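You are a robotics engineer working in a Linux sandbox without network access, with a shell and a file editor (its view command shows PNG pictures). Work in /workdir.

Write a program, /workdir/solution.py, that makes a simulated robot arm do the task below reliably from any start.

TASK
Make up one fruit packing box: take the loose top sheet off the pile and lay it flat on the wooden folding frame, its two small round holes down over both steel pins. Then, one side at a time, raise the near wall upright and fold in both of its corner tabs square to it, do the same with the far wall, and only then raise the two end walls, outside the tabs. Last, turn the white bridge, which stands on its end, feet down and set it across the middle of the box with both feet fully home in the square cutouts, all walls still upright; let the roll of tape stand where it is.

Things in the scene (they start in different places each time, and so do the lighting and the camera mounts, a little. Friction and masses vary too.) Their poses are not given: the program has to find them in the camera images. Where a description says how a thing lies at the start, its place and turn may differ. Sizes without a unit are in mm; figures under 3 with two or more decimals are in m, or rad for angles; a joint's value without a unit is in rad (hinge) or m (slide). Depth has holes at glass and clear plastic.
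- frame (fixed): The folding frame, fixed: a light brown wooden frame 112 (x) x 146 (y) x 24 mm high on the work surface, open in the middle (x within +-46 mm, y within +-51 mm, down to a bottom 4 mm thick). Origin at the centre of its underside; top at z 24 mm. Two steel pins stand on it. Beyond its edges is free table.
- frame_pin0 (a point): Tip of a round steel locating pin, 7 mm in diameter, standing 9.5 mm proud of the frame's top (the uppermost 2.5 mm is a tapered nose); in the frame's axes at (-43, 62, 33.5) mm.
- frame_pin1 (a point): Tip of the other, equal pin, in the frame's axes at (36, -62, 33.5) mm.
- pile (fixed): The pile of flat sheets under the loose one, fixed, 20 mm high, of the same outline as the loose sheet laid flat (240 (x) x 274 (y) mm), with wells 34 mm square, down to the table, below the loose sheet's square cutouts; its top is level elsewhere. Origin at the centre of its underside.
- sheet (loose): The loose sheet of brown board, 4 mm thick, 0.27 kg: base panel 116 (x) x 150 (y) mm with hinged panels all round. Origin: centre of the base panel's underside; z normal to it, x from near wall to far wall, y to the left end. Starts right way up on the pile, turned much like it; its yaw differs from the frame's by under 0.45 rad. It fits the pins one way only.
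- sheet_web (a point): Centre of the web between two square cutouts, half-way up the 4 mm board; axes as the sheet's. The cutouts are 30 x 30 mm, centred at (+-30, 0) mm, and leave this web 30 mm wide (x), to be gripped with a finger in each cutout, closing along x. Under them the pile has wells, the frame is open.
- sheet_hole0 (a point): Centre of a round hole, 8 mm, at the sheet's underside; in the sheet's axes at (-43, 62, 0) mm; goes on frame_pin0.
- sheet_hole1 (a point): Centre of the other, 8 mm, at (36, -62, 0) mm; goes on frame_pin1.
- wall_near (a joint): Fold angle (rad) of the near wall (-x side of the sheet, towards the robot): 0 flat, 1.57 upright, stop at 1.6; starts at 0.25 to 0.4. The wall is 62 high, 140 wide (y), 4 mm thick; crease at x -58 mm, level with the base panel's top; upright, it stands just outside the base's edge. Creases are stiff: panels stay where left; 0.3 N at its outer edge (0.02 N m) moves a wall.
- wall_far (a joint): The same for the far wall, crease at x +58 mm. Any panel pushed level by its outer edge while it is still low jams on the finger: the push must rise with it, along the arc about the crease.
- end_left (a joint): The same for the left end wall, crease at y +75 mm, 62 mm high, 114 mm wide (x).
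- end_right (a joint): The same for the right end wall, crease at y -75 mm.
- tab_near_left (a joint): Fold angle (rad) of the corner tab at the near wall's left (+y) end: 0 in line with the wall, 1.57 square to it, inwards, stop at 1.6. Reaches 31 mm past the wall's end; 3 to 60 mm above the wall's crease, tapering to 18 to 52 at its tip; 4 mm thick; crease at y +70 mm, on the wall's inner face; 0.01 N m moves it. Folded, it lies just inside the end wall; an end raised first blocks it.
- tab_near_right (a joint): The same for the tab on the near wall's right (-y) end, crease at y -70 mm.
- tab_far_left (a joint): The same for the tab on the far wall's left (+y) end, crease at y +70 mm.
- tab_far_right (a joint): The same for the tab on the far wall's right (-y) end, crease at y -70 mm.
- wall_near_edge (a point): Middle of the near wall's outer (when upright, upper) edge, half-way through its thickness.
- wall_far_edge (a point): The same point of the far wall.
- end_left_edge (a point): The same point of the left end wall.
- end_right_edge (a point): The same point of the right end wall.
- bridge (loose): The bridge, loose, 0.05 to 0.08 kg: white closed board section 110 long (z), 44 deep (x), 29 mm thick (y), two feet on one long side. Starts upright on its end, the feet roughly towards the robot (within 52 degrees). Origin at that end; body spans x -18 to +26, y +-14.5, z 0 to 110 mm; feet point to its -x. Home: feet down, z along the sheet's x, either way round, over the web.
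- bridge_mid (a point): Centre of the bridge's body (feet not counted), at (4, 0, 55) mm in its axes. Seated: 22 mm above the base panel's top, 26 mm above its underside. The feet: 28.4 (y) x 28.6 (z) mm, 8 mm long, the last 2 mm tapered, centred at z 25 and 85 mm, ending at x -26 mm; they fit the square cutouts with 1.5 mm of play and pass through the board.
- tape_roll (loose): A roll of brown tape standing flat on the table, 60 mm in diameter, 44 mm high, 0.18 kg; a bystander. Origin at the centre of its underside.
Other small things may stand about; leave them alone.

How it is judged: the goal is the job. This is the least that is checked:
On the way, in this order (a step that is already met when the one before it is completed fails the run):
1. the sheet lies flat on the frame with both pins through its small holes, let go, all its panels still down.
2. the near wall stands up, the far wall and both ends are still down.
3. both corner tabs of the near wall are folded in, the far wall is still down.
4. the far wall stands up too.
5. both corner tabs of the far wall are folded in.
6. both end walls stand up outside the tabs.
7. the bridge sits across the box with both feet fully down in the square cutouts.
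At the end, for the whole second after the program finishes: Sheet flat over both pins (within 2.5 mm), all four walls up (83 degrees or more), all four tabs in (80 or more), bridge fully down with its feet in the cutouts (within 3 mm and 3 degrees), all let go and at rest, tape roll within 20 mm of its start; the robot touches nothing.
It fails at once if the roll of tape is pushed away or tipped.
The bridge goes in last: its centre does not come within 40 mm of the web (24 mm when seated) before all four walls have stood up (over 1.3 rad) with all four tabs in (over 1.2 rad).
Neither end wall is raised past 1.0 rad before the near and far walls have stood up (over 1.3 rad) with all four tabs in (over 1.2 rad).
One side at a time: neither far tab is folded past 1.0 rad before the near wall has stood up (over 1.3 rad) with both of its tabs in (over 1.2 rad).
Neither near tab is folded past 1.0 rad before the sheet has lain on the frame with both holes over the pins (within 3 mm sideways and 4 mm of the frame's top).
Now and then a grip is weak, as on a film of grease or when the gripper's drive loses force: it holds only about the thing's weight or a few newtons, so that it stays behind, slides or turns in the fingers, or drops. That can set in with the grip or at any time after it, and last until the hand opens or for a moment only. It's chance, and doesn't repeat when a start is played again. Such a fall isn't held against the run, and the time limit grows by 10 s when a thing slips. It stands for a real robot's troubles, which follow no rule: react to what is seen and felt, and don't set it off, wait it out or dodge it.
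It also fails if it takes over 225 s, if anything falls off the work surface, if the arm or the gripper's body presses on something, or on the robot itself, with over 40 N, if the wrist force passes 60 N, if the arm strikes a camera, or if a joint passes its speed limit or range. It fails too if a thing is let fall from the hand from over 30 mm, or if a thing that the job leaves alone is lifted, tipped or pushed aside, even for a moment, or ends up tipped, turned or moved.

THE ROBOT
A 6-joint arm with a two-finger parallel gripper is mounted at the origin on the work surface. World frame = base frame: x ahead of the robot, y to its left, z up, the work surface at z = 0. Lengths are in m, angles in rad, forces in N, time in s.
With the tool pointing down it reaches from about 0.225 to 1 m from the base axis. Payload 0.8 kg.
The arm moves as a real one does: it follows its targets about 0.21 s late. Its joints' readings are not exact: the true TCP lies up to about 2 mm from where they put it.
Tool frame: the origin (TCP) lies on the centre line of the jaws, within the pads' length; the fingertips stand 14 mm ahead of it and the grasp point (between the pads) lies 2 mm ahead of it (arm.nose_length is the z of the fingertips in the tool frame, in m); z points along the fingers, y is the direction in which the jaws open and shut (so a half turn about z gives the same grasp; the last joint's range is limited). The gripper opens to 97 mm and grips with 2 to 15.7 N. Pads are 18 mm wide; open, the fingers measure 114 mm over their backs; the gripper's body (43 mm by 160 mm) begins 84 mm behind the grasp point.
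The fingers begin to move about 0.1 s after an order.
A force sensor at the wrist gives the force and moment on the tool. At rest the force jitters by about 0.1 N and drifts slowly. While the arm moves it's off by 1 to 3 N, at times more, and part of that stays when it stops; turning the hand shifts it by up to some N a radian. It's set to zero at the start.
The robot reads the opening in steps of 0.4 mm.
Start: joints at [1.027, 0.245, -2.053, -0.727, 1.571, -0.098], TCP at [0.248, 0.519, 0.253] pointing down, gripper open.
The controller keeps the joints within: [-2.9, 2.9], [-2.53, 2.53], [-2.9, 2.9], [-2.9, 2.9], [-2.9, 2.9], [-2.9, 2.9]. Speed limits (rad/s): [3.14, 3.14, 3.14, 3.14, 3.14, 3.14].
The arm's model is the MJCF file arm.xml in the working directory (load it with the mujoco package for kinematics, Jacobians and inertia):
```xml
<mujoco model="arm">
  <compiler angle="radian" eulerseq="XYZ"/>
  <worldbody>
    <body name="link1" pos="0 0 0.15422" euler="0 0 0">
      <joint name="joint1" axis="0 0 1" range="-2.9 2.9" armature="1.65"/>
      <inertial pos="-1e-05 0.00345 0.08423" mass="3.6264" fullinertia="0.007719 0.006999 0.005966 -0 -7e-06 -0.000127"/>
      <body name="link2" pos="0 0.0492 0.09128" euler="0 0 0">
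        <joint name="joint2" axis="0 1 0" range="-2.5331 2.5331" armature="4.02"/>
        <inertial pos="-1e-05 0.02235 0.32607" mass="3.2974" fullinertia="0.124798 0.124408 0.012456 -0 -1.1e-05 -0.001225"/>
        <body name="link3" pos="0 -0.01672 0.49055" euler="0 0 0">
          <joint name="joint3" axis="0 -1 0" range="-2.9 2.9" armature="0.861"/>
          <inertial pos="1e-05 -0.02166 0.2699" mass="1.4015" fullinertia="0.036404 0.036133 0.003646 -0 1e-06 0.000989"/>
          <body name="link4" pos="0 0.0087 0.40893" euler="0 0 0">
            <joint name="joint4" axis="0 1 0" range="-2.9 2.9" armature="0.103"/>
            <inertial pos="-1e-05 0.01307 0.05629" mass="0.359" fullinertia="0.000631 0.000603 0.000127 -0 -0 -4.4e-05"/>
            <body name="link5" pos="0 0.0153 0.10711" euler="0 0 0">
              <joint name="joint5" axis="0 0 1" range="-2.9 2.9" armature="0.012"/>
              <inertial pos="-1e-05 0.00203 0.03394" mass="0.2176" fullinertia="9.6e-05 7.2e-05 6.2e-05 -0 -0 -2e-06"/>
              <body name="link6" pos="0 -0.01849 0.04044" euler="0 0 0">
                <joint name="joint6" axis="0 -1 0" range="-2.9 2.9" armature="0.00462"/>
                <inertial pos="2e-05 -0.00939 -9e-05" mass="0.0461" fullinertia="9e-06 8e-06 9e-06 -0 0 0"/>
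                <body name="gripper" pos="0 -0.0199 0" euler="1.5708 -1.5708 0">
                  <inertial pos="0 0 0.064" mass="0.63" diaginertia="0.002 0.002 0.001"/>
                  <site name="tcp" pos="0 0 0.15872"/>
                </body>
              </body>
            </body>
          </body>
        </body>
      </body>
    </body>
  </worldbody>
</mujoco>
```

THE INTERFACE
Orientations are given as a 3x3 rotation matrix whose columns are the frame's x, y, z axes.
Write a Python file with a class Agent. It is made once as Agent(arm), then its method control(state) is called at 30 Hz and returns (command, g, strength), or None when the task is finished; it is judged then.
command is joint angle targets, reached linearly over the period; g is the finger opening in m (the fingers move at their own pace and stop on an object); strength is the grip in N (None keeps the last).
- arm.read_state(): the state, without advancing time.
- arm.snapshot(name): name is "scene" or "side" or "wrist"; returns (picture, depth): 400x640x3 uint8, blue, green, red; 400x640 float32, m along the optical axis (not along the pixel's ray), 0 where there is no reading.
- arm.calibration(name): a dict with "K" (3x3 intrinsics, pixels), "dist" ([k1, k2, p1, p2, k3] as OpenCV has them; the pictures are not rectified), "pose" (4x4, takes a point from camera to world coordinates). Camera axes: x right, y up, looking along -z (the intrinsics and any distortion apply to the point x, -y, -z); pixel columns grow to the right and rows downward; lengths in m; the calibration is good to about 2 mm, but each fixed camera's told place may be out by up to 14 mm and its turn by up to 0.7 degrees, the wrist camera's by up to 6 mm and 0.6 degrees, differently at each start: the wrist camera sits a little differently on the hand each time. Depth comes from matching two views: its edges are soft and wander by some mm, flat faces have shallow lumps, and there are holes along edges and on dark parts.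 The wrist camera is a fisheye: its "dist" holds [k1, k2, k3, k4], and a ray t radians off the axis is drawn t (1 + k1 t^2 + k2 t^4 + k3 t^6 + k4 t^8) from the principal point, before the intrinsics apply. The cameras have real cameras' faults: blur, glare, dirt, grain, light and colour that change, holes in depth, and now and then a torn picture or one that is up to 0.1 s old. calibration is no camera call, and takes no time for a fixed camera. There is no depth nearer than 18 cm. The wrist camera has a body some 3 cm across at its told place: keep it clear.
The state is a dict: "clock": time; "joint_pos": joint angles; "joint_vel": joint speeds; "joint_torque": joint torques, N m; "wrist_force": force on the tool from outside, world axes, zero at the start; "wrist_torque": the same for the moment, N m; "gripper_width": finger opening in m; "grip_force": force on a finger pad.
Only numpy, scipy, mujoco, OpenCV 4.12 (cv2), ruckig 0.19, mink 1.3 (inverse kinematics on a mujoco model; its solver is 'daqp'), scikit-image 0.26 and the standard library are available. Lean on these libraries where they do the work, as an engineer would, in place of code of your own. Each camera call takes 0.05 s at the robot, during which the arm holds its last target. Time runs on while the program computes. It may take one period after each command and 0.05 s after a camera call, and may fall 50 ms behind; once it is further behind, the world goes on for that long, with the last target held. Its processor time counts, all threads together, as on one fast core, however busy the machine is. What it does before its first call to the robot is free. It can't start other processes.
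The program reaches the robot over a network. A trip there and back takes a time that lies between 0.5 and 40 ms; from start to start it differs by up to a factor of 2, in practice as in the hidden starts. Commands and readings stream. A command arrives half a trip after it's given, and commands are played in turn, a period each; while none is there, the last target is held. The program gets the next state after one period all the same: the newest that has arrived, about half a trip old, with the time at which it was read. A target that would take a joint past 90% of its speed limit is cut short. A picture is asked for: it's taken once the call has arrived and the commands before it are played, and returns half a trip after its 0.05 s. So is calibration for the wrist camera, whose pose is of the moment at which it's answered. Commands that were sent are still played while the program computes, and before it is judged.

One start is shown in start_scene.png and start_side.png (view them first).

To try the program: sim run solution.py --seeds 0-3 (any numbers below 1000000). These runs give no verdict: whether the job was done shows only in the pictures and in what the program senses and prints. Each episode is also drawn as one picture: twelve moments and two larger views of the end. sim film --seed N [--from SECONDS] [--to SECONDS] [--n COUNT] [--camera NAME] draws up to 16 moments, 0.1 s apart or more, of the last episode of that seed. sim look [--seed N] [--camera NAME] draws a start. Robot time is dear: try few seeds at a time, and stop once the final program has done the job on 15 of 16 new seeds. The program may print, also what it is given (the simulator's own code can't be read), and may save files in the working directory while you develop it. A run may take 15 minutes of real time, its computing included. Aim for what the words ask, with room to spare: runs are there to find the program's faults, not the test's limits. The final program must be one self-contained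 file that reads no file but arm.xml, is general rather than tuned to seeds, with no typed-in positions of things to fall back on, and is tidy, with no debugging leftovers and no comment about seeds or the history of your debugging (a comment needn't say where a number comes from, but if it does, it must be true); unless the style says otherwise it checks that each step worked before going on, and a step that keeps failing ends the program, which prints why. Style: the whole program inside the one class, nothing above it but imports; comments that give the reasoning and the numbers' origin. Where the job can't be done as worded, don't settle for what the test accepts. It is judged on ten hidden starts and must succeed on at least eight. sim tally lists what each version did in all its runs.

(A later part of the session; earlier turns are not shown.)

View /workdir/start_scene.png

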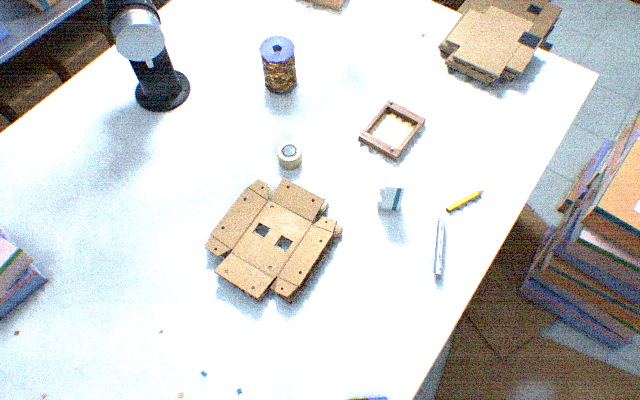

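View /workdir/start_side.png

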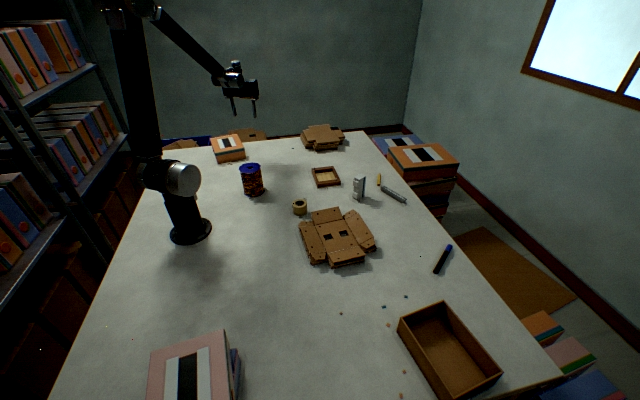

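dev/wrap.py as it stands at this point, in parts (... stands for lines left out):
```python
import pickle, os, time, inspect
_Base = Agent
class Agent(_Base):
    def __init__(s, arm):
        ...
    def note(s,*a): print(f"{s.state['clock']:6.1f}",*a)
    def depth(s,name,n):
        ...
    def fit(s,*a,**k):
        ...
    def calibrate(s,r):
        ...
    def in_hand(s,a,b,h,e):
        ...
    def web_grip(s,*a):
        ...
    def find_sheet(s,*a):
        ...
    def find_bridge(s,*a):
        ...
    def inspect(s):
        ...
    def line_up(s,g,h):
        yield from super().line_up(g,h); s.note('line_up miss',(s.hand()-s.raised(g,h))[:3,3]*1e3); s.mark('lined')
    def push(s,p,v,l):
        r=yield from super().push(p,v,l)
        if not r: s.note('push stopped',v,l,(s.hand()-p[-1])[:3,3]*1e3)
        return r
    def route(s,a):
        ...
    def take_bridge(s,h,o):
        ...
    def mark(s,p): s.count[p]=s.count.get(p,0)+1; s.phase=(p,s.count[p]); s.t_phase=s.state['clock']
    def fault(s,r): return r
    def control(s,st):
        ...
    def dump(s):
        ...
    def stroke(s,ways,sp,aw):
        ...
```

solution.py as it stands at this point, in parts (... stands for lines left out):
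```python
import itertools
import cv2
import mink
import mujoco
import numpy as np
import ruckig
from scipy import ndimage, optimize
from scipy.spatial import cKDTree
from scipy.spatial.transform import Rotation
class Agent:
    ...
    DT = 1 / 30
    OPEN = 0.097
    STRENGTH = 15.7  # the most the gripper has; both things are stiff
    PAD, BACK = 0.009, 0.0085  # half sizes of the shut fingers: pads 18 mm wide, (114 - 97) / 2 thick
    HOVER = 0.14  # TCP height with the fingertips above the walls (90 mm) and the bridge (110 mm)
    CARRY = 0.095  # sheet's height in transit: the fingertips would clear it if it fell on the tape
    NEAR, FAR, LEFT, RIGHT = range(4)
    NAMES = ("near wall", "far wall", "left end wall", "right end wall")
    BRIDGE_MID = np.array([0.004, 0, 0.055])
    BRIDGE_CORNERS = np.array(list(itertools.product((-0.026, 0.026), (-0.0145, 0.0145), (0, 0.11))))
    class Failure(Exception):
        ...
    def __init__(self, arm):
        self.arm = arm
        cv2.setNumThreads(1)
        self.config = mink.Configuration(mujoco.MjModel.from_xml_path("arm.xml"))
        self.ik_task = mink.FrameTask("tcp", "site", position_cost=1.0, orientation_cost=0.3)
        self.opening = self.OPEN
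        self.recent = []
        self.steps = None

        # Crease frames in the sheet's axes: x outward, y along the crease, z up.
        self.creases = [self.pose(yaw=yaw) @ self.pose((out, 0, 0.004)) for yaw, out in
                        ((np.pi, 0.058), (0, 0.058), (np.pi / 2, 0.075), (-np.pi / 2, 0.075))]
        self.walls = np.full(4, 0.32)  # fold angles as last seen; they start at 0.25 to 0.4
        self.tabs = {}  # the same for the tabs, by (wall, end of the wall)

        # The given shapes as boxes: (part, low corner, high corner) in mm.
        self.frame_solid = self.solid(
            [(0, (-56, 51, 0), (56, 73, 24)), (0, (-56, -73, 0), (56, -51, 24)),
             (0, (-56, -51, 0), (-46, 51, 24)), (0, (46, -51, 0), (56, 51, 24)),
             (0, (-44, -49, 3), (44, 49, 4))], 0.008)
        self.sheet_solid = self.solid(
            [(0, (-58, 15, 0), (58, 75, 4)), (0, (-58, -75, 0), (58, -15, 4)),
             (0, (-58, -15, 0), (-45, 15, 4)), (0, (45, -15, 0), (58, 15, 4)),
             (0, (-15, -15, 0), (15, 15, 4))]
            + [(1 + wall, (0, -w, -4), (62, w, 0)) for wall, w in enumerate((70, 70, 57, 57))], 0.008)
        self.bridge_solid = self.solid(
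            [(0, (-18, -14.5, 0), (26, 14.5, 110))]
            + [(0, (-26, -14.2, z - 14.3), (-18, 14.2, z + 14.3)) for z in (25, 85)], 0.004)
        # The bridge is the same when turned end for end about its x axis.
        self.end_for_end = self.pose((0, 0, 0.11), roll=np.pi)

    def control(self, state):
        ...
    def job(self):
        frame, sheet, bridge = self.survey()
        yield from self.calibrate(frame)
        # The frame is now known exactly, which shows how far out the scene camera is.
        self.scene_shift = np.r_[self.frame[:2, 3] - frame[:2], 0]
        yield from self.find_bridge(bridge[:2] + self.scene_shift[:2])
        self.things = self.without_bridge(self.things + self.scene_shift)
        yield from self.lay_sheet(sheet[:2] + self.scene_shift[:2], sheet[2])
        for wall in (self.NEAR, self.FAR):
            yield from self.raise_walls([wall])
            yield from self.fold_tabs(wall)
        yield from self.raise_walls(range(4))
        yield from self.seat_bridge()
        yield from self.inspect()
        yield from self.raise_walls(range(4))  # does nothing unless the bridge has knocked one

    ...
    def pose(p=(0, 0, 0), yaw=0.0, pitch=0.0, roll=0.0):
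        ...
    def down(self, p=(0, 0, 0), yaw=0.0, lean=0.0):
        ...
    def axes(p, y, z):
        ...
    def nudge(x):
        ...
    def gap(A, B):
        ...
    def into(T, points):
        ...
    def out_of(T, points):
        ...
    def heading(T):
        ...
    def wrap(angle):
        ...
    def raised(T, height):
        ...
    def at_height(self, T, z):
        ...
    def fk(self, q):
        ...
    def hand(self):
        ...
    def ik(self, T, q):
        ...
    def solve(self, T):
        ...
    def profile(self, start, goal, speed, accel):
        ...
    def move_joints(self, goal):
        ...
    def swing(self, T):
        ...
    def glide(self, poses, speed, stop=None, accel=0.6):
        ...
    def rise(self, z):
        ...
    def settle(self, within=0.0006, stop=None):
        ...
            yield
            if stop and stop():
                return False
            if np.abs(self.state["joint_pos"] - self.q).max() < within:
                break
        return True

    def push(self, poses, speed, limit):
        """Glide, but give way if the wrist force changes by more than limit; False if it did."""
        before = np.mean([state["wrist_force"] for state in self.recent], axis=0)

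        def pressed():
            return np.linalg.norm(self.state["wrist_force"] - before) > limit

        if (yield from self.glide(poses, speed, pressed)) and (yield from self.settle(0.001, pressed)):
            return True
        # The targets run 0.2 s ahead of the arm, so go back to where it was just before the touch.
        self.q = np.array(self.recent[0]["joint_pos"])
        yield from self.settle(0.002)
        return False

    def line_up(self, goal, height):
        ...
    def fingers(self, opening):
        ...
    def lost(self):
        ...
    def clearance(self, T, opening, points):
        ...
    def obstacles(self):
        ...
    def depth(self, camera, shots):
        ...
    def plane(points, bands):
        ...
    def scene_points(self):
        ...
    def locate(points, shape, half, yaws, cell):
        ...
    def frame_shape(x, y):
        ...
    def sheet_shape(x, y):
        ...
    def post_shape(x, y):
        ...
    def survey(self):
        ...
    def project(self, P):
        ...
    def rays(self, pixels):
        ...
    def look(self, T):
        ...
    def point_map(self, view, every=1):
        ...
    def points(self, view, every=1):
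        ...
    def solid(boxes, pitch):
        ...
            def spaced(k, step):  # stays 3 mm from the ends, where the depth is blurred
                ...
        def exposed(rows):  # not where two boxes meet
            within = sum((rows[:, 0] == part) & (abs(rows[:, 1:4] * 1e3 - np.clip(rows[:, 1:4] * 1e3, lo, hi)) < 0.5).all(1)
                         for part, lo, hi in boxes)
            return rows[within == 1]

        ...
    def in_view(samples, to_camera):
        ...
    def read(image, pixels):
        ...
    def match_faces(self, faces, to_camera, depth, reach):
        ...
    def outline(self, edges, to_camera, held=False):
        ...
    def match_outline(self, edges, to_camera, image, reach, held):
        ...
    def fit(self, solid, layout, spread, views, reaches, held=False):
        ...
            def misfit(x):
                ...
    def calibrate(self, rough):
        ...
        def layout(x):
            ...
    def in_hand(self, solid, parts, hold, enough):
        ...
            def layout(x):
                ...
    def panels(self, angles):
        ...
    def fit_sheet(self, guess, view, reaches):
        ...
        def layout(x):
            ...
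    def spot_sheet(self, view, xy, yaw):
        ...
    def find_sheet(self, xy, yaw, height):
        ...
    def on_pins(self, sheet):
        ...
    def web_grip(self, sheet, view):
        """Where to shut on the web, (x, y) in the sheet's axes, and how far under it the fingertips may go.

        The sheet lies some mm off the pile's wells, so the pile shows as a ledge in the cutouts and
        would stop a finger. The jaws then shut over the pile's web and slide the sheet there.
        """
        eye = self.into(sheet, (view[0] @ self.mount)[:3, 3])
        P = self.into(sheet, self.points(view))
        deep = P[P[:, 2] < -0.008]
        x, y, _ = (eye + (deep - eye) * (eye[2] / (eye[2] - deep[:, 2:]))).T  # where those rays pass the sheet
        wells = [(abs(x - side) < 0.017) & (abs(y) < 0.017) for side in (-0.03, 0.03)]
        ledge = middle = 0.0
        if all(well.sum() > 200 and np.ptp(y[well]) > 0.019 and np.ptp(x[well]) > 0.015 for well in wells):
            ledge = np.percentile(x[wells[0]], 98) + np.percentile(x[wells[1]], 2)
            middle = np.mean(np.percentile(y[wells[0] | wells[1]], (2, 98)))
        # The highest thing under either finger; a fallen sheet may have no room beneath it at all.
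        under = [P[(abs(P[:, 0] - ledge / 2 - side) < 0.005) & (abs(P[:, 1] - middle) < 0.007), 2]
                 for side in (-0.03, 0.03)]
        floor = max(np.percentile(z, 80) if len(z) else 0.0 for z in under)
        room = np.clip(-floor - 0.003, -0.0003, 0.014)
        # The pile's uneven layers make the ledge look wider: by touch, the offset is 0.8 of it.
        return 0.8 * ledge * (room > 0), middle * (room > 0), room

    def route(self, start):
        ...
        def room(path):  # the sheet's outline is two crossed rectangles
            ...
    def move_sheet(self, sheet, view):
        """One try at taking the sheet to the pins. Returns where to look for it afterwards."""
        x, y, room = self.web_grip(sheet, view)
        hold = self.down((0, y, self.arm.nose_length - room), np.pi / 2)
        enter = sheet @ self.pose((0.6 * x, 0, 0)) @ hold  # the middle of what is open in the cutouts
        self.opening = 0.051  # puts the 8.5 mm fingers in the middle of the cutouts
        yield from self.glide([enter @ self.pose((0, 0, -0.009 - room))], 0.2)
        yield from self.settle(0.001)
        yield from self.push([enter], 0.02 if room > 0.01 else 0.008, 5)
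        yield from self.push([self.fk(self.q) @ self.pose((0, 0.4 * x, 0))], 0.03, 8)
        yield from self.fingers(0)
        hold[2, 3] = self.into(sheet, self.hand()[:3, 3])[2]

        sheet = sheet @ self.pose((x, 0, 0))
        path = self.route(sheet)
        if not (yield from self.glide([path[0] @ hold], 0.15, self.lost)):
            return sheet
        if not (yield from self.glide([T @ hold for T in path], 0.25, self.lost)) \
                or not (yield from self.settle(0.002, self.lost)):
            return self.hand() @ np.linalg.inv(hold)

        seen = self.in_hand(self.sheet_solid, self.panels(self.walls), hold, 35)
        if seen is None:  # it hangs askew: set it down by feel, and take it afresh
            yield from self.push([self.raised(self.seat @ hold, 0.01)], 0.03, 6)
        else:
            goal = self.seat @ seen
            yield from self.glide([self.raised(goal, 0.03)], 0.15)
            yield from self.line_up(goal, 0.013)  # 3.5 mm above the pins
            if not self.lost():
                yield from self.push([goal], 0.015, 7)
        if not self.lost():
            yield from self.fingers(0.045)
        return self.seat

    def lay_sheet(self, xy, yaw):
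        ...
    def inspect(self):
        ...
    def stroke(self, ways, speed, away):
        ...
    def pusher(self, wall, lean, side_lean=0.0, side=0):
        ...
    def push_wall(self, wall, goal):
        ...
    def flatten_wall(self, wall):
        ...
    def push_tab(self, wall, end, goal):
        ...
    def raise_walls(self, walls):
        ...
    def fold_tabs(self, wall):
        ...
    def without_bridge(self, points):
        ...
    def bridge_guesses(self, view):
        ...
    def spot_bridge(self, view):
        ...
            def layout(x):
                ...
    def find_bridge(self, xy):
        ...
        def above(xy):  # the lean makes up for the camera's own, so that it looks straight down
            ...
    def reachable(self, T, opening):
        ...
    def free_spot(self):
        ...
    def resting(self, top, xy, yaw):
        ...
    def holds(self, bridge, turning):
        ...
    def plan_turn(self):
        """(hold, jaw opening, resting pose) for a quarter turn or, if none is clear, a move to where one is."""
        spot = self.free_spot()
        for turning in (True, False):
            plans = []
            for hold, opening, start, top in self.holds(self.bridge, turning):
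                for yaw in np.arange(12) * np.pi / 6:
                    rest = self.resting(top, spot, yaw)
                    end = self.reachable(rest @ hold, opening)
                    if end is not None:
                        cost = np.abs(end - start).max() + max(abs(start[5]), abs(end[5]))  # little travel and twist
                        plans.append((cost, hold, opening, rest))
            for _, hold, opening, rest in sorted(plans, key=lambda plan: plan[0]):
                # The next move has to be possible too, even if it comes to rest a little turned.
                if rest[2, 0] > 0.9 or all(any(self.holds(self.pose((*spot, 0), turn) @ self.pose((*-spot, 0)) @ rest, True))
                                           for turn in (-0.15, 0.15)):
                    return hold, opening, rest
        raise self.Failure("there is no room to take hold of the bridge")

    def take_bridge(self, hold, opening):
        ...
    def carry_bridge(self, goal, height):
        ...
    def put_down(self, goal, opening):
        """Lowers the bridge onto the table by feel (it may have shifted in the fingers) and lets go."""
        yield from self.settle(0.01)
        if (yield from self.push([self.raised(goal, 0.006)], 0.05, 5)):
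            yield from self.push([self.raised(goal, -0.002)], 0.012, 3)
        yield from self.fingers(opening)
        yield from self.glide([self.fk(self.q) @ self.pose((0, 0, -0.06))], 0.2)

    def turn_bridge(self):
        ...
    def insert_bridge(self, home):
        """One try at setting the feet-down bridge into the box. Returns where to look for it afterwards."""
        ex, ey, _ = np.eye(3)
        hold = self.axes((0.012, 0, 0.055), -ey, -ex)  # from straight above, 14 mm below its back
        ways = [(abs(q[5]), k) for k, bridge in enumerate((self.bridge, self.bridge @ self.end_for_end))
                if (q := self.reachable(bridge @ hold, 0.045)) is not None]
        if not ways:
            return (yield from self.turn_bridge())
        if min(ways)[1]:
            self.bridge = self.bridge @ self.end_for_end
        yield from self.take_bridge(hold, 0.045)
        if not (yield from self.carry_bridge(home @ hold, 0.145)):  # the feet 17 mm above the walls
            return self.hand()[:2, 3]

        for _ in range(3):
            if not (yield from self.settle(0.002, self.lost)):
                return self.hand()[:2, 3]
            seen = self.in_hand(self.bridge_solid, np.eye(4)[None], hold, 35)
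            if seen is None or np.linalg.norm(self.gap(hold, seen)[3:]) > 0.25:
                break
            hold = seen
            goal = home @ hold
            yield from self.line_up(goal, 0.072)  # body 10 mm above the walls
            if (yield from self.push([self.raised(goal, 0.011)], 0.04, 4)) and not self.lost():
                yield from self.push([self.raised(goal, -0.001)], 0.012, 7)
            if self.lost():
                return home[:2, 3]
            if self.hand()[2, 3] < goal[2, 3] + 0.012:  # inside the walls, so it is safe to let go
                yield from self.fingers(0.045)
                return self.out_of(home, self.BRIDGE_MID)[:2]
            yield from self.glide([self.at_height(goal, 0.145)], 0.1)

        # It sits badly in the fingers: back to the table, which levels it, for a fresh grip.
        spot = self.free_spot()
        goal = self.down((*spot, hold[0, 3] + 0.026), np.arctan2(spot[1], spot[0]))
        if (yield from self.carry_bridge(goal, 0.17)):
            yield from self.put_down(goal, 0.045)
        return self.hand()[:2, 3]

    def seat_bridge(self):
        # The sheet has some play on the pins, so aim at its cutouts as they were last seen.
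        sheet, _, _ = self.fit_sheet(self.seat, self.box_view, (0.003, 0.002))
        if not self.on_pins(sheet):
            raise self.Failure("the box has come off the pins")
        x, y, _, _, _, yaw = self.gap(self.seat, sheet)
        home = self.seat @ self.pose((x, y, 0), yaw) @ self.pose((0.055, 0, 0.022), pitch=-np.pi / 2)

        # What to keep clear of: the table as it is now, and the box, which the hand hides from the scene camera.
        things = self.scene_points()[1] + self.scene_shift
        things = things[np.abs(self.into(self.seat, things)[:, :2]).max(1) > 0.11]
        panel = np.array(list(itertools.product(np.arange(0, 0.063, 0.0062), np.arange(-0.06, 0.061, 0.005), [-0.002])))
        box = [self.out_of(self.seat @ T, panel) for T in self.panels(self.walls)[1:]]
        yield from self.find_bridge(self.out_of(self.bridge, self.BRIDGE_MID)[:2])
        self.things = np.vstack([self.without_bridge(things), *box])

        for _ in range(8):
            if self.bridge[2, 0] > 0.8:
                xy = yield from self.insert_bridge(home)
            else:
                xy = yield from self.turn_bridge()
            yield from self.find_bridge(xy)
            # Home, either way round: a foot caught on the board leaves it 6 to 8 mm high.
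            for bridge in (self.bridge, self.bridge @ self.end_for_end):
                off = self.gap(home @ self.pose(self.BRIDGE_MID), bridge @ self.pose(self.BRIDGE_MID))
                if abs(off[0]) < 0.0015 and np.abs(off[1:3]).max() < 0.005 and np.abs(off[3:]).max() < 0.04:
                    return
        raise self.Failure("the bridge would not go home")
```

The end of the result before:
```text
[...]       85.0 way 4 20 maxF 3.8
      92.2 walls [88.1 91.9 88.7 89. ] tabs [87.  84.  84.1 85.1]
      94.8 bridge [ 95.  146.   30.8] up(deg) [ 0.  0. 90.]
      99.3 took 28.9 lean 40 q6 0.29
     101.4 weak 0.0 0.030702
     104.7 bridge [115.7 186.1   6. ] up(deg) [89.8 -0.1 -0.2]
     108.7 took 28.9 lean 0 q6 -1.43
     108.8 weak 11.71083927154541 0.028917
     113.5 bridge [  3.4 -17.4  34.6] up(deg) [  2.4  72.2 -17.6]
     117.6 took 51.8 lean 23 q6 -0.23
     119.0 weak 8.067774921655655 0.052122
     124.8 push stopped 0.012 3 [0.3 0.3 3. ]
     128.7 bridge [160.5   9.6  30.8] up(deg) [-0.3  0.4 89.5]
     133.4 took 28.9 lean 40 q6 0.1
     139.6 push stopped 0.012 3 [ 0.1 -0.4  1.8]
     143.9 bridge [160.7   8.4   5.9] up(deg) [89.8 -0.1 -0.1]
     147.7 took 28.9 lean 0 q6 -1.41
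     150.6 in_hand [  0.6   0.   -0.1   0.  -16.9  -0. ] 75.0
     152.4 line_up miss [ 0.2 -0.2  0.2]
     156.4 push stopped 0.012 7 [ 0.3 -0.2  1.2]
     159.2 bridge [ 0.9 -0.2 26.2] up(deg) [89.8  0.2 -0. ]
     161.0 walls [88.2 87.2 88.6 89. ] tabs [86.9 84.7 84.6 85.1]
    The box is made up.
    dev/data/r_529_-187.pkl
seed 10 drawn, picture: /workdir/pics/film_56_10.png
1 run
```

```bash
cd /workdir; python - <<'E'
s=open('solution.py').read()
def rep(a,b,n=1):
    global s
    assert s.count(a)==1,a
    s=s.replace(a,b)
def between(a,b,new):
    global s
    i=s.index(a); j=s.index(b,i); s=s[:i]+new+s[j:]
rep('''    def push(self, poses, speed, limit):
        """Glide, but give way if the wrist force changes by more than limit; False if it did."""
''','''    def push(self, poses, speed, limit, holding=False):
        """Glide, but give way if the wrist force changes by over limit or a held thing is lost; False if so."""
''')
rep("def pressed():\n            return np.linalg.norm(self.state[\"wrist_force\"] - before) > limit","def stop():\n            return np.linalg.norm(self.state[\"wrist_force\"] - before) > limit or (holding and self.lost())")
rep("self.glide(poses, speed, pressed)) and (yield from self.settle(0.001, pressed))","self.glide(poses, speed, stop)) and (yield from self.settle(0.001, stop))")
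between("            yield from self.push([self.raised(self.seat @ hold, 0.01)]","        if not self.lost():\n            yield from self.fingers(0.045)\n        return self.seat",'''            yield from self.push([self.raised(self.seat @ hold, 0.01)], 0.03, 6, holding=True)
        else:
            # Unguarded only to 30 mm above the seat, where the fingertips would still clear a dropped sheet.
            goal = self.seat @ seen
            if (yield from self.glide([self.raised(goal, 0.04)], 0.15, self.lost)):
                yield from self.line_up(goal, 0.03)
                yield from self.push([goal], 0.018, 7, holding=True)
''')
rep("self.push([self.raised(goal, 0.006)], 0.05, 5)","self.push([self.raised(goal, 0.006)], 0.045, 5, holding=True)")
rep("self.push([self.raised(goal, -0.002)], 0.012, 3)","self.push([self.raised(goal, -0.002)], 0.012, 3, holding=True)")
rep('''0.04, 4)) and not self.lost():
                yield from self.push([self.raised(goal, -0.001)], 0.012, 7)''','''0.04, 4, holding=True)):
                yield from self.push([self.raised(goal, -0.001)], 0.012, 7, holding=True)''')
rep("# The pile's uneven layers make the ledge look wider: by touch, the offset is 0.8 of it.","# The ledge looks wider than it feels: the fingers meet the pile's web at about 0.8 of it.")
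rep('''        yield from self.find_bridge(bridge[:2] + self.scene_shift[:2])
''','''        pile = sheet[:2] + self.scene_shift[:2]
        yield from self.find_bridge(bridge[:2] + self.scene_shift[:2])
''')
rep("self.lay_sheet(sheet[:2] + self.scene_shift[:2], sheet[2])","self.lay_sheet(pile, sheet[2])")
rep("        yield from self.seat_bridge()\n","        home = self.bridge_home()\n        yield from self.map_table(pile)\n        yield from self.seat_bridge(home)\n")
between("    def seat_bridge(self):","        for _ in range(8):",'''    def bridge_home(self):
        """The bridge's seated pose. The sheet has some play on the pins, so go by where it was last seen."""
        sheet, _, _ = self.fit_sheet(self.seat, self.box_view, (0.003, 0.002))
        if not self.on_pins(sheet):
            raise self.Failure("the box has come off the pins")
        x, y, _, _, _, yaw = self.gap(self.seat, sheet)
        return self.seat @ self.pose((x, y, 0), yaw) @ self.pose((0.055, 0, 0.022), pitch=-np.pi / 2)

    def map_table(self, pile):
        """Finds the bridge afresh, and brings up to date what the hand must keep clear of when turning it."""
        # The arm now hides part of the table, so the first survey is kept, but for the sheet on the pile.
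        earlier = self.things[np.linalg.norm(self.things[:, :2] - pile, axis=1) > 0.16]
        things = np.r_[earlier, self.scene_points()[1] + self.scene_shift]
        # The box's thin walls show badly from afar, so they are put in as measured.
        things = things[np.abs(self.into(self.seat, things)[:, :2]).max(1) > 0.11]
        wall = np.mgrid[0:0.062:11j, -0.06:0.06:25j, -0.002:0:1j].reshape(3, -1).T
        box = [self.out_of(self.seat @ T, wall) for T in self.panels(self.walls)[1:]]
        yield from self.find_bridge(self.out_of(self.bridge, self.BRIDGE_MID)[:2])
        self.things = np.vstack([self.without_bridge(things), *box])

    def seat_bridge(self, home):
        """Turns the bridge onto its feet on the table, then takes it from above into the box.

        Doing both in one grip would need the hand leaning far away from the robot over the box,
        which brings the forearm down to the table.
        """
''')
rep("            if self.bridge[2, 0] > 0.8:\n","            if self.bridge[2, 0] > 0.8:  # its back is up\n")
rep('''        self.recent = []
        self.steps = None
''','''        self.recent = []  # the last few states
        self.steps = self.state = self.q = None  # the job, the newest state, the joint targets
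        self.K = self.dist = self.grid = self.mount = None  # wrist camera: lens, pixel rays, pose on the hand
        self.frame = self.seat = self.bridge = None  # poses; the seat is the sheet's place on the frame
        self.things = self.scene_shift = None  # points of bystanders; the scene camera's error
        self.box_view = None  # the last view of the box from above
''')
rep('''            within = sum((rows[:, 0] == part) & (abs(rows[:, 1:4] * 1e3 - np.clip(rows[:, 1:4] * 1e3, lo, hi)) < 0.5).all(1)
                         for part, lo, hi in boxes)
''','''            mm = rows[:, 1:4] * 1e3
            within = sum((rows[:, 0] == part) & (abs(mm - mm.clip(lo, hi)) < 0.5).all(1) for part, lo, hi in boxes)
''')
rep('''                if rest[2, 0] > 0.9 or all(any(self.holds(self.pose((*spot, 0), turn) @ self.pose((*-spot, 0)) @ rest, True))
                                           for turn in (-0.15, 0.15)):
''','''                turned = (self.pose((*spot, 0), a) @ self.pose((*-spot, 0)) @ rest for a in (-0.15, 0.15))
                if rest[2, 0] > 0.9 or all(any(self.holds(bridge, True)) for bridge in turned):
''')
open('solution.py','w').write(s)
E
sed -i 's/def push(s,p,v,l):/def push(s,p,v,l,**k):/; s/super().push(p,v,l)/super().push(p,v,l,**k)/' dev/wrap.py
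awk 'length>120{print FILENAME": "FNR": "length}' solution.py; sed -n '/# ---.* the sheet/,$p' solution.py
```

```text
    # ---------------------------------------------------------------- the sheet

    def panels(self, angles):
        """Poses of the base and the four walls in the sheet's axes."""
        return np.array([np.eye(4)] + [c @ self.nudge((0, 0, 0, 0, -a, 0)) for c, a in zip(self.creases, angles)])

    def fit_sheet(self, guess, view, reaches):
        """The sheet's pose, its walls' angles, and whether the view bears them out."""
        def layout(x):
            return guess @ self.nudge(x) @ self.panels(self.walls + x[6:10]), self.mount

        x, faces, edges = self.fit(self.sheet_solid, layout, [0.02, 0.02, 0.01] + [0.1] * 3 + [0.2] * 4,
                                   [view], reaches)
        # The flat sheet gives about 680 face and 200 edge samples.
        return guess @ self.nudge(x), self.walls + x[6:10], faces > 450 and edges > 80

    def spot_sheet(self, view, xy, yaw):
        """Pose of the sheet near (xy, yaw), lying level or propped on something; None if not found."""
        points = self.points(view, 2)
        points = points[np.linalg.norm(points[:, :2] - xy, axis=1) < 0.22]
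        for shift in ((0, 0), (0, 0.05), (0, -0.05), (0.05, 0), (-0.05, 0)):
            guess = self.pose((*(xy + shift), 0), yaw)
            for _ in range(2):  # level on the base panel, find the outline, and once more from there
                base = points[np.linalg.norm(points[:, :2] - guess[:2, 3], axis=1) < 0.055]
                if len(base) < 100:
                    break
                a, b, c = self.plane(base, (0.015, 0.008, 0.004, 0.002))
                up = np.array([-a, -b, 1]) / np.linalg.norm([a, b, 1])
                left = np.cross(up, guess[:3, 0])
                top = np.r_[guess[:2, 3], guess[:2, 3] @ (a, b) + c]
                level = self.axes(top - 0.024 * up, left / np.linalg.norm(left), up)
                x, y, turn = self.locate(self.into(level, points), self.sheet_shape, 0.17,
                                         np.arange(-0.3, 0.31, 0.06), 0.004)
                guess = level @ self.pose((x, y, 0.02), turn)
            sheet, walls, good = self.fit_sheet(guess, view, (0.02, 0.015, 0.008, 0.004, 0.003))
            if good:
                self.walls = walls
                return sheet
        return None

    def find_sheet(self, xy, yaw, height):
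        """Looks for the sheet from the given height, and again from close by unless it is on the pins."""
        self.opening = self.OPEN
        yield from self.rise(self.HOVER)
        for z in (height, 0.26):
            view = yield from self.look(self.down((*xy, z), yaw + np.pi / 2))
            sheet = self.spot_sheet(view, xy, yaw)
            if sheet is not None:
                break
        else:
            raise self.Failure("the sheet is not to be found")
        if not self.on_pins(sheet):
            view = yield from self.look(sheet @ self.down((0, -0.015, 0.125), np.pi / 2))
            closer, walls, good = self.fit_sheet(sheet, view, (0.006, 0.004, 0.003))
            if good:
                sheet, self.walls = closer, walls
        return sheet, view

    def on_pins(self, sheet):
        """Both holes within 1.5 mm of the pins' feet: the play is 0.5 mm, and a pin is 9.5 mm high."""
        holes = np.array([(-0.043, 0.062, 0), (0.036, -0.062, 0)])
        off = self.into(self.seat, self.out_of(sheet, holes)) - holes
        return np.abs(off).max() < 0.0015 and sheet[:3, 2] @ self.seat[:3, 2] > np.cos(0.02)

    def web_grip(self, sheet, view):
        """Where to shut on the web, (x, y) in the sheet's axes, and how far under it the fingertips may go.

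        The sheet lies some mm off the pile's wells, so the pile shows as a ledge in the cutouts and
        would stop a finger. The jaws then shut over the pile's web and slide the sheet there.
        """
        eye = self.into(sheet, (view[0] @ self.mount)[:3, 3])
        P = self.into(sheet, self.points(view))
        deep = P[P[:, 2] < -0.008]
        x, y, _ = (eye + (deep - eye) * (eye[2] / (eye[2] - deep[:, 2:]))).T  # where those rays pass the sheet
        wells = [(abs(x - side) < 0.017) & (abs(y) < 0.017) for side in (-0.03, 0.03)]
        ledge = middle = 0.0
        if all(well.sum() > 200 and np.ptp(y[well]) > 0.019 and np.ptp(x[well]) > 0.015 for well in wells):
            ledge = np.percentile(x[wells[0]], 98) + np.percentile(x[wells[1]], 2)
            middle = np.mean(np.percentile(y[wells[0] | wells[1]], (2, 98)))
        # The highest thing under either finger; a fallen sheet may have no room beneath it at all.
        under = [P[(abs(P[:, 0] - ledge / 2 - side) < 0.005) & (abs(P[:, 1] - middle) < 0.007), 2]
                 for side in (-0.03, 0.03)]
        floor = max(np.percentile(z, 80) if len(z) else 0.0 for z in under)
        room = np.clip(-floor - 0.003, -0.0003, 0.014)
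        # The ledge looks wider than it feels: the fingers meet the pile's web at about 0.8 of it.
        return 0.8 * ledge * (room > 0), middle * (room > 0), room

    def route(self, start):
        """Level sheet poses from start to the seat. They bend round the bridge, which a fall would topple."""
        tall = self.obstacles()
        tall = tall[tall[:, 2] > 0.07][::2, :2]
        a, b = (np.r_[T[:2, 3], self.heading(T)] for T in (start, self.seat))

        def room(path):  # the sheet's outline is two crossed rectangles
            dx, dy = (tall[None] - path[:, None, :2]).transpose(2, 0, 1)
            cos, sin = np.cos(path[:, 2:]), np.sin(path[:, 2:])
            x, y = abs(cos * dx + sin * dy), abs(cos * dy - sin * dx)
            return np.min([np.hypot((x - w).clip(0), (y - h).clip(0)) for w, h in ((0.12, 0.101), (0.057, 0.137))],
                          axis=(0, 2), initial=1.0)

        # Out to one side, across and back, with round corners; the narrowest such bend that is clear.
        turn = np.linspace(0, np.pi, 25)[:, None]
        onward = a + (1 - np.cos(turn)) / 2 * (b - a)
        bow = np.array([b[1] - a[1], a[0] - b[0], 0]) / max(np.hypot(*(b - a)[:2]), 0.3) * np.sin(turn).clip(0) ** 0.7
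        ends = room(np.array([a, b]))
        for swerve in sorted(np.arange(-0.18, 0.181, 0.02), key=abs):
            path = onward + swerve * bow
            # 20 mm to spare, except near an end that has less.
            need = np.min([0.8 * r + 0.15 * np.hypot(*(path - end)[:, :2].T) for r, end in zip(ends, (a, b))], axis=0)
            if (room(path) > need.clip(0, 0.02)).all():
                return [self.pose((x, y, self.CARRY), yaw) for x, y, yaw in path]
        return [self.pose((x, y, self.HOVER), yaw) for x, y, yaw in onward]  # over the top instead

    def move_sheet(self, sheet, view):
        """One try at taking the sheet to the pins. Returns where to look for it afterwards."""
        x, y, room = self.web_grip(sheet, view)
        hold = self.down((0, y, self.arm.nose_length - room), np.pi / 2)
        enter = sheet @ self.pose((0.6 * x, 0, 0)) @ hold  # the middle of what is open in the cutouts
        self.opening = 0.051  # puts the 8.5 mm fingers in the middle of the cutouts
        yield from self.glide([enter @ self.pose((0, 0, -0.009 - room))], 0.2)
        yield from self.settle(0.001)
        yield from self.push([enter], 0.02 if room > 0.01 else 0.008, 5)
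        yield from self.push([self.fk(self.q) @ self.pose((0, 0.4 * x, 0))], 0.03, 8)
        yield from self.fingers(0)
        hold[2, 3] = self.into(sheet, self.hand()[:3, 3])[2]

        sheet = sheet @ self.pose((x, 0, 0))
        path = self.route(sheet)
        if not (yield from self.glide([path[0] @ hold], 0.15, self.lost)):
            return sheet
        if not (yield from self.glide([T @ hold for T in path], 0.25, self.lost)) \
                or not (yield from self.settle(0.002, self.lost)):
            return self.hand() @ np.linalg.inv(hold)

        seen = self.in_hand(self.sheet_solid, self.panels(self.walls), hold, 35)
        if seen is None:  # it hangs askew: set it down by feel, and take it afresh
            yield from self.push([self.raised(self.seat @ hold, 0.01)], 0.03, 6, holding=True)
        else:
            # Unguarded only to 30 mm above the seat, where the fingertips would still clear a dropped sheet.
            goal = self.seat @ seen
            if (yield from self.glide([self.raised(goal, 0.04)], 0.15, self.lost)):
                yield from self.line_up(goal, 0.03)
                yield from self.push([goal], 0.018, 7, holding=True)
        if not self.lost():
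            yield from self.fingers(0.045)
        return self.seat

    def lay_sheet(self, xy, yaw):
        sheet, view = yield from self.find_sheet(xy, yaw, 0.19)
        for _ in range(6):
            if self.on_pins(sheet):  # but a fall has bent a panel up
                yield from self.flatten_wall(self.walls.argmax())
            else:
                sheet = yield from self.move_sheet(sheet, view)
            height = 0.2 if self.lost() else 0.165  # a dropped sheet needs a wider view
            yield from self.rise(self.CARRY)
            sheet, view = yield from self.find_sheet(sheet[:2, 3], self.heading(sheet), height)
            if self.on_pins(sheet) and self.walls.max() < 0.44:
                return
        raise self.Failure("the sheet would not lie flat over the pins")

    # ---------------------------------------------------------------- folding

    def inspect(self):
        """Measures the fold angles from above, by where the panels' rims are about their creases."""
        yield from self.rise(self.HOVER)
        self.box_view = yield from self.look(self.seat @ self.down((-0.045, 0, 0.135)))
        points = self.into(self.seat, self.points(self.box_view))
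        points = points[(np.abs(points[:, :2]).max(1) < 0.15) & (points[:, 2] > 0.01)]
        for wall, crease in enumerate(self.creases):
            out, along, up = self.into(crease, points).T
            # The middle of the wall is left out for the bridge, the ends for the tabs.
            rim = (abs(abs(along) - 0.033) < 0.013) & (abs(np.hypot(out, up) - 0.0615) < 0.0025) & (out > -0.02)
            if rim.sum() > 30:  # the far wall is out of the picture while it is down
                angle = np.median(np.arctan2(up, out)[rim])
                self.walls[wall] = angle + 0.025 * (angle > 1)  # upright, the rim lies outside the inner face
        for wall, end in itertools.product((self.NEAR, self.FAR), (-1, 1)):
            up, along, inward = self.into(self.creases[wall] @ self.pose(pitch=-self.walls[wall]), points).T
            out = end * along - 0.07
            r, turn = np.hypot(out, inward), np.arctan2(inward, out)
            # A tab's upper edge falls from 60 to 52 mm over its 31 mm; its middle is 2 mm off the face.
            rim = (abs(r - 0.022) < 0.008) & (abs(up - 0.06 + r * 8 / 31) < 0.003) & (abs(turn - 0.6) < 1.3)
            self.tabs[wall, end] = np.median(turn[rim] + 0.002 / r[rim]) if rim.sum() > 10 else 0.0

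    def stroke(self, ways, speed, away):
        """Comes down with shut fingers, pushes along one of the ways (lists of poses), backs off and goes up.

        A way starts at its lowest and outermost pose. The first with 20 mm to spare there is
        taken, or else the one with the most.
        """
        obstacles = self.obstacles()
        obstacles = obstacles[np.linalg.norm(obstacles - ways[0][0][:3, 3], axis=1) < 0.22]
        obstacles = np.r_[obstacles, np.zeros((3, 3))]  # the robot's foot, so that there always are some
        poses = max(ways, key=lambda way: min(self.clearance(way[0], 0, obstacles), 0.02))
        self.opening = 0
        yield from self.rise(self.HOVER)
        yield from self.swing(self.at_height(poses[0], self.HOVER))
        yield from self.glide([self.raised(poses[0], 0.012)], 0.2, accel=0.8)
        yield from self.push(poses, speed, 10)
        clear = self.fk(self.q)
        clear[:3, 3] += 0.008 * away
        yield from self.glide([clear], 0.1)
        yield from self.rise(self.HOVER)

    def pusher(self, wall, lean, side_lean=0.0, side=0):
        """The hand's pose from the leading edge (or, with side, corner) of its tips, in a crease's axes."""
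        T = self.pose(roll=-side * side_lean) @ self.down(lean=lean) \
            @ self.pose((self.PAD, -side * self.BACK, -self.arm.nose_length))
        # The same turn of the hand serves two opposite walls.
        return T @ self.pose(yaw=np.pi) if wall in (self.NEAR, self.RIGHT) else T

    def push_wall(self, wall, goal):
        """Carries the wall's outer edge round its arc on the side of the fingers.

        They lean in under the edge, and at first rise a little faster than it, so that friction
        lifts and does not jam. More lean would bring the forearm down near the clutter.
        """
        crease = self.seat @ self.creases[wall]
        a = np.linspace(self.walls[wall] - 0.08, goal, 24)
        edge_x, edge_z = 0.062 * np.cos(a) + 0.004 * np.sin(a), 0.062 * np.sin(a) - 0.004 * np.cos(a)
        overlap = np.interp(a, (0.2, 0.7, 1.2), (0.011, 0.007, 0.012))
        ways = []
        for lean, along in itertools.product((0.22, 0.14, 0.06), (0, -0.023, 0.023, -0.045, 0.045)):
            slope = np.maximum(a, np.pi / 2 - lean)  # the tip lies down the finger or, later, down the wall
            x, z = edge_x - overlap * np.cos(slope), edge_z - overlap * np.sin(slope)
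            hand = self.pusher(wall, lean)
            tips = [(x[0] + 0.006, z[0]), *zip(x, z)]  # it comes down 6 mm further out
            ways.append([crease @ self.nudge((x, along, z, 0, 0, 0)) @ hand for x, z in tips])
        yield from self.stroke(ways, 0.06, crease[:3, 0])

    def flatten_wall(self, wall):
        """Presses a wall back to where it starts, with the fingertips' outer edge 50 mm from the crease."""
        crease = self.seat @ self.creases[wall]
        hand = self.pusher(wall, 0)
        way = [crease @ self.pose((0.05 * np.cos(a) - 2 * self.PAD, 0, 0.05 * np.sin(a))) @ hand
               for a in np.linspace(self.walls[wall] + 0.2, 0.3, 12)]
        yield from self.stroke([way], 0.04, crease[:3, 2])

    def push_tab(self, wall, end, goal):
        """Takes a corner of the fingertips round the tab's crease.

        The corner leads, far out and low (24 mm up, where the tab spans 15 to 54), so that the push
        has less moment about the wall's crease than the 0.02 N m that moves the wall.
        """
        crease = self.seat @ self.creases[wall]
        a = np.linspace(min(self.tabs[wall, end], 1.2) - 0.3, goal, 20)
        root = 0.024 * np.cos(self.walls[wall])
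        ways = []
        for radius, lean in ((0.025, 0.15), (0.022, 0.1), (0.018, 0.06)):
            out, inward = radius * np.cos(a) + 0.004 * np.sin(a), radius * np.sin(a) - 0.004 * np.cos(a)
            hand = self.pusher(wall, lean, lean, end)
            ways.append([crease @ self.nudge((x, y, 0.024, 0, 0, 0)) @ hand
                         for x, y in zip(root - inward, end * (0.07 + out))])
< truncated lines 254-287 >
...es of the bridge that would explain a flat patch of the size of one of its faces."""
        hand, depth = view
        with np.errstate(invalid="ignore"):  # smoothing that also closes small holes
            depth = cv2.blur(np.nan_to_num(depth), (5, 5)) / cv2.blur(np.isfinite(depth).astype(np.float32), (5, 5))
        P = self.point_map((hand, depth), 2)
        bend = sum(np.linalg.norm(np.roll(P, 2, k) + np.roll(P, -2, k) - 2 * P, axis=2) for k in (0, 1))
        labels, _ = ndimage.label((bend < 0.0018) & (P[..., 2] > 0.015) & (P[..., 2] < 0.16))
        ex, ey, ez = np.eye(3)
        # Length, width, middle, outward normal and lengthwise axis of: back, feet side, flank, end, sole.
        faces = ((0.11, 0.029, (0.026, 0, 0.055), ex, [ez]),
                 (0.11, 0.029, (-0.022, 0, 0.055), -ex, [ez]),
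                 (0.11, 0.049, (0.001, 0.0145, 0.055), ey, [ez, -ez]),
                 (0.044, 0.029, (0.004, 0, 0.11), ez, [ex, -ex]),
                 (0.027, 0.027, (-0.026, 0, 0.025), -ex, [ez, -ez, ey, -ey]))
        for label in np.nonzero(np.bincount(labels.ravel())[1:] > 40)[0] + 1:
            patch = P[labels == label]
            middle = patch.mean(0)
            basis = np.linalg.eigh(np.cov(patch.T))[1].T[::-1]
            normal = basis[2] * np.sign(basis[2, 2])
            corners = cv2.boxPoints(cv2.minAreaRect(((patch - middle) @ basis[:2].T).astype(np.float32)))
            short, long = sorted(np.diff(corners[:3], axis=0) @ basis[:2], key=np.linalg.norm)
            size = np.linalg.norm([long, short], axis=1) + 0.009  # blur eats into the patch all round
            seen = self.axes(middle + corners.mean(0) @ basis[:2], long / np.linalg.norm(long), normal)
            for length, width, centre, outward, ways in faces:
                if normal[2] > 0.5 and abs(size[0] - length) < 0.005 + 0.2 * length and abs(size[1] - width) < 0.01:
                    yield from (seen @ np.linalg.inv(self.axes(centre, way, outward)) for way in ways)

    def spot_bridge(self, view):
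        """The best supported pose of the bridge in a view, however it lies; None if there is none."""
        best, most = None, 0
        for guess in self.bridge_guesses(view):
            centred = guess @ self.pose(self.BRIDGE_MID)

            def layout(x):
                return (centred @ self.nudge(x) @ self.pose(-self.BRIDGE_MID))[None], self.mount

            x, faces, edges = self.fit(self.bridge_solid, layout, [0.01] * 3 + [0.1] * 3, [view],
                                       (0.008, 0.004, 0.002))
            pose = layout(x)[0][0]
            due = len(self.outline(self.bridge_solid[1], np.linalg.inv(view[0] @ self.mount) @ pose[None])[0])
            # It cannot reach into the table; its smallest face, an end, has 60 samples; and
            # unlike a patch of the frame or the box it stands out along much of its outline.
            sunk = self.out_of(pose, self.BRIDGE_CORNERS)[:, 2].min() < -0.005
            score = faces - 0.2 * (due - edges)
            if not sunk and faces >= 50 and edges > 0.3 * due and score > most:
                best, most = pose, score
        return best

    def find_bridge(self, xy):
        """Sets self.bridge from a view straight above it, searching round xy if need be."""
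        def above(xy):  # the lean makes up for the camera's own, so that it looks straight down
            return self.pose((*xy, 0), np.arctan2(xy[1], xy[0])) @ self.down((-0.043, 0, 0.19), 0, -0.2)

        self.opening = self.OPEN
        yield from self.rise(0.18)
        for shift in ((0, 0), (0.1, 0), (0, 0.15), (-0.1, 0), (0, -0.15)):
            spot = xy + shift
            for _ in range(2):
                bridge = self.spot_bridge((yield from self.look(above(spot))))
                if bridge is None:
                    break
                self.bridge, aimed, spot = bridge, spot, self.out_of(bridge, self.BRIDGE_MID)[:2]
                if np.linalg.norm(spot - aimed) < 0.04:
                    return
        raise self.Failure("the bridge is not to be found")

    def reachable(self, T, opening):
        """Joints for hand pose T, or None if it is out of reach or the hand would touch something there."""
        if self.clearance(T, opening, self.things) < 0.002:
            return None
        q = self.solve(T)
        # The forearm's end has to stay above the clutter, which is up to 0.13 m tall.
        return q if q is not None and self.config.data.body("link4").xpos[2] > 0.18 else None

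    def free_spot(self):
        """The place on the table nearest the bridge with room to turn it: 63 mm half diagonal, and 30."""
        xy = self.out_of(self.bridge, self.BRIDGE_MID)[:2]
        spots = xy + np.mgrid[-25:26, -25:26].reshape(2, -1).T * 0.01
        spots = spots[abs(np.linalg.norm(spots, axis=1) - 0.58) < 0.17]  # where the hand can lean freely
        room = cKDTree(self.things[:, :2]).query(spots, distance_upper_bound=0.1)[0]
        return spots[np.argmax(room.clip(0, 0.093) - 0.05 * np.linalg.norm(spots - xy, axis=1))]

    def resting(self, top, xy, yaw):
        """Pose of the bridge on the table at xy, with its axis `top` pointing up."""
        T = self.pose((*xy, 0), yaw) @ np.linalg.inv(self.axes(self.BRIDGE_MID, np.roll(top, 1), top))
        return self.raised(T, -self.out_of(T, self.BRIDGE_CORNERS)[:, 2].min())

    def holds(self, bridge, turning):
        """Clear holds on the bridge: (hand in its axes, jaw opening, joints, its axis to put upward).

        For a quarter turn the hand leans one way to take it and the other way to put it down. From its
        end it goes onto its feet; from its back or its flank, after a fall, onto its end.
        """
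        ex, ey, ez = np.eye(3)
        k = np.abs(bridge[2, :3]).argmax()
        top = np.eye(3)[k] * np.sign(bridge[2, k])
        on_flank = k == 1
        new_tops = [top] if not turning else [ex] if k == 2 else [] if top[0] > 0 else [ez, -ez]
        for new_top, flip in itertools.product(new_tops, (1, -1)):
            if not turning:  # from above, 11 to 20 mm below its top
                grasp, width = self.BRIDGE_MID + top * (0.008, 0.003, 0.035)[k], 0.044 if on_flank else 0.029
            elif on_flank:  # between the back and the sole of the foot that goes up
                grasp, width = (0, 0, 0.055) + 0.03 * new_top + 0.006 * top, 0.052
            else:
                grasp, width = self.BRIDGE_MID + 0.005 * (top + new_top), 0.029
            # A lean of 40 degrees at the taking keeps the camera above the box's walls.
            pointing = -(np.cos(0.7) * top + np.sin(0.7) * new_top)
            hold = self.axes(grasp, flip * (ex if on_flank else ey), pointing / np.linalg.norm(pointing))
            q = self.reachable(bridge @ hold, width + 0.02)
            if q is not None:
                yield hold, width + 0.02, q, new_top

    def plan_turn(self):
        """(hold, jaw opening, resting pose) for a quarter turn or, if none is clear, a move to where one is."""
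        spot = self.free_spot()
        for turning in (True, False):
            plans = []
            for hold, opening, start, top in self.holds(self.bridge, turning):
                for yaw in np.arange(12) * np.pi / 6:
                    rest = self.resting(top, spot, yaw)
                    end = self.reachable(rest @ hold, opening)
                    if end is not None:
                        cost = np.abs(end - start).max() + max(abs(start[5]), abs(end[5]))  # little travel and twist
                        plans.append((cost, hold, opening, rest))
            for _, hold, opening, rest in sorted(plans, key=lambda plan: plan[0]):
                # The next move has to be possible too, even if it comes to rest a little turned.
                turned = (self.pose((*spot, 0), a) @ self.pose((*-spot, 0)) @ rest for a in (-0.15, 0.15))
                if rest[2, 0] > 0.9 or all(any(self.holds(bridge, True)) for bridge in turned):
                    return hold, opening, rest
        raise self.Failure("there is no room to take hold of the bridge")

    def take_bridge(self, hold, opening):
        grasp = self.bridge @ hold
        self.opening = opening
        back = max(0.06, (0.16 - grasp[2, 3]) / -grasp[2, 2])  # start above everything
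        yield from self.swing(grasp @ self.pose((0, 0, -back)))
        yield from self.glide([grasp @ self.pose((0, 0, -0.045))], 0.2)
        yield from self.push([grasp], 0.06, 8)
        yield from self.fingers(0)

    def carry_bridge(self, goal, height):
        """Lifts, then turns and moves the hand to above goal; False if the bridge was lost on the way."""
        start = self.fk(self.q)
        height = max(height, start[2, 3] + 0.02)
        a, b = (np.r_[T[:2, 3], Rotation.from_matrix(T[:3, :3] * (1, -1, -1)).as_euler("ZYX")] for T in (start, goal))
        # Of the two ways round, take the one that keeps the last joint within its range.
        dq = self.solve(goal) - self.q
        b[2] = a[2] + dq[0] - dq[5] + self.wrap(b[2] - a[2] - dq[0] + dq[5])
        path = [self.pose((x, y, height), yaw, pitch, roll + np.pi) for x, y, yaw, pitch, roll in np.linspace(a, b, 12)]
        return (yield from self.glide(path[:1], 0.15, self.lost)) and (yield from self.glide(path, 0.22, self.lost))

    def put_down(self, goal, opening):
        """Lowers the bridge onto the table by feel (it may have shifted in the fingers) and lets go."""
        yield from self.settle(0.01)
        if (yield from self.push([self.raised(goal, 0.006)], 0.045, 5, holding=True)):
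            yield from self.push([self.raised(goal, -0.002)], 0.012, 3, holding=True)
        yield from self.fingers(opening)
        yield from self.glide([self.fk(self.q) @ self.pose((0, 0, -0.06))], 0.2)

    def turn_bridge(self):
        """One regrip on the table. Returns where to look for the bridge afterwards."""
        hold, opening, rest = self.plan_turn()
        yield from self.take_bridge(hold, opening)
        goal = rest @ hold
        # Turned on the spot it need only clear the pile; otherwise it has to clear the box as well.
        low = np.linalg.norm(goal[:2, 3] - self.hand()[:2, 3]) < 0.08
        lever = np.linalg.norm(hold[:3, 3] - self.BRIDGE_MID)
        if not (yield from self.carry_bridge(goal, (0.093 if low else 0.165) + lever)):
            return self.hand()[:2, 3]
        yield from self.put_down(goal, opening)
        return self.out_of(rest, self.BRIDGE_MID)[:2]

    def insert_bridge(self, home):
        """One try at setting the feet-down bridge into the box. Returns where to look for it afterwards."""
        ex, ey, _ = np.eye(3)
        hold = self.axes((0.012, 0, 0.055), -ey, -ex)  # from straight above, 14 mm below its back
        ways = [(abs(q[5]), k) for k, bridge in enumerate((self.bridge, self.bridge @ self.end_for_end))
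                if (q := self.reachable(bridge @ hold, 0.045)) is not None]
        if not ways:
            return (yield from self.turn_bridge())
        if min(ways)[1]:
            self.bridge = self.bridge @ self.end_for_end
        yield from self.take_bridge(hold, 0.045)
        if not (yield from self.carry_bridge(home @ hold, 0.145)):  # the feet 17 mm above the walls
            return self.hand()[:2, 3]

        for _ in range(3):
            if not (yield from self.settle(0.002, self.lost)):
                return self.hand()[:2, 3]
            seen = self.in_hand(self.bridge_solid, np.eye(4)[None], hold, 35)
            if seen is None or np.linalg.norm(self.gap(hold, seen)[3:]) > 0.25:
                break
            hold = seen
            goal = home @ hold
            yield from self.line_up(goal, 0.072)  # body 10 mm above the walls
            if (yield from self.push([self.raised(goal, 0.011)], 0.04, 4, holding=True)):
                yield from self.push([self.raised(goal, -0.001)], 0.012, 7, holding=True)
            if self.lost():
                return home[:2, 3]
            if self.hand()[2, 3] < goal[2, 3] + 0.012:  # inside the walls, so it is safe to let go
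                yield from self.fingers(0.045)
                return self.out_of(home, self.BRIDGE_MID)[:2]
            yield from self.glide([self.at_height(goal, 0.145)], 0.1)

        # It sits badly in the fingers: back to the table, which levels it, for a fresh grip.
        spot = self.free_spot()
        goal = self.down((*spot, hold[0, 3] + 0.026), np.arctan2(spot[1], spot[0]))
        if (yield from self.carry_bridge(goal, 0.17)):
            yield from self.put_down(goal, 0.045)
        return self.hand()[:2, 3]

    def bridge_home(self):
        """The bridge's seated pose. The sheet has some play on the pins, so go by where it was last seen."""
        sheet, _, _ = self.fit_sheet(self.seat, self.box_view, (0.003, 0.002))
        if not self.on_pins(sheet):
            raise self.Failure("the box has come off the pins")
        x, y, _, _, _, yaw = self.gap(self.seat, sheet)
        return self.seat @ self.pose((x, y, 0), yaw) @ self.pose((0.055, 0, 0.022), pitch=-np.pi / 2)

    def map_table(self, pile):
        """Finds the bridge afresh, and brings up to date what the hand must keep clear of when turning it."""
        # The arm now hides part of the table, so the first survey is kept, but for the sheet on the pile.
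        earlier = self.things[np.linalg.norm(self.things[:, :2] - pile, axis=1) > 0.16]
        things = np.r_[earlier, self.scene_points()[1] + self.scene_shift]
        # The box's thin walls show badly from afar, so they are put in as measured.
        things = things[np.abs(self.into(self.seat, things)[:, :2]).max(1) > 0.11]
        wall = np.mgrid[0:0.062:11j, -0.06:0.06:25j, -0.002:0:1j].reshape(3, -1).T
        box = [self.out_of(self.seat @ T, wall) for T in self.panels(self.walls)[1:]]
        yield from self.find_bridge(self.out_of(self.bridge, self.BRIDGE_MID)[:2])
        self.things = np.vstack([self.without_bridge(things), *box])

    def seat_bridge(self, home):
        """Turns the bridge onto its feet on the table, then takes it from above into the box.

        Doing both in one grip would need the hand leaning far away from the robot over the box,
        which brings the forearm down to the table.
        """
        for _ in range(8):
            if self.bridge[2, 0] > 0.8:  # its back is up
                xy = yield from self.insert_bridge(home)
            else:
                xy = yield from self.turn_bridge()
            yield from self.find_bridge(xy)
            # Home, either way round: a foot caught on the board leaves it 6 to 8 mm high.
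            for bridge in (self.bridge, self.bridge @ self.end_for_end):
                off = self.gap(home @ self.pose(self.BRIDGE_MID), bridge @ self.pose(self.BRIDGE_MID))
                if abs(off[0]) < 0.0015 and np.abs(off[1:3]).max() < 0.005 and np.abs(off[3:]).max() < 0.04:
                    return
        raise self.Failure("the bridge would not go home")
```

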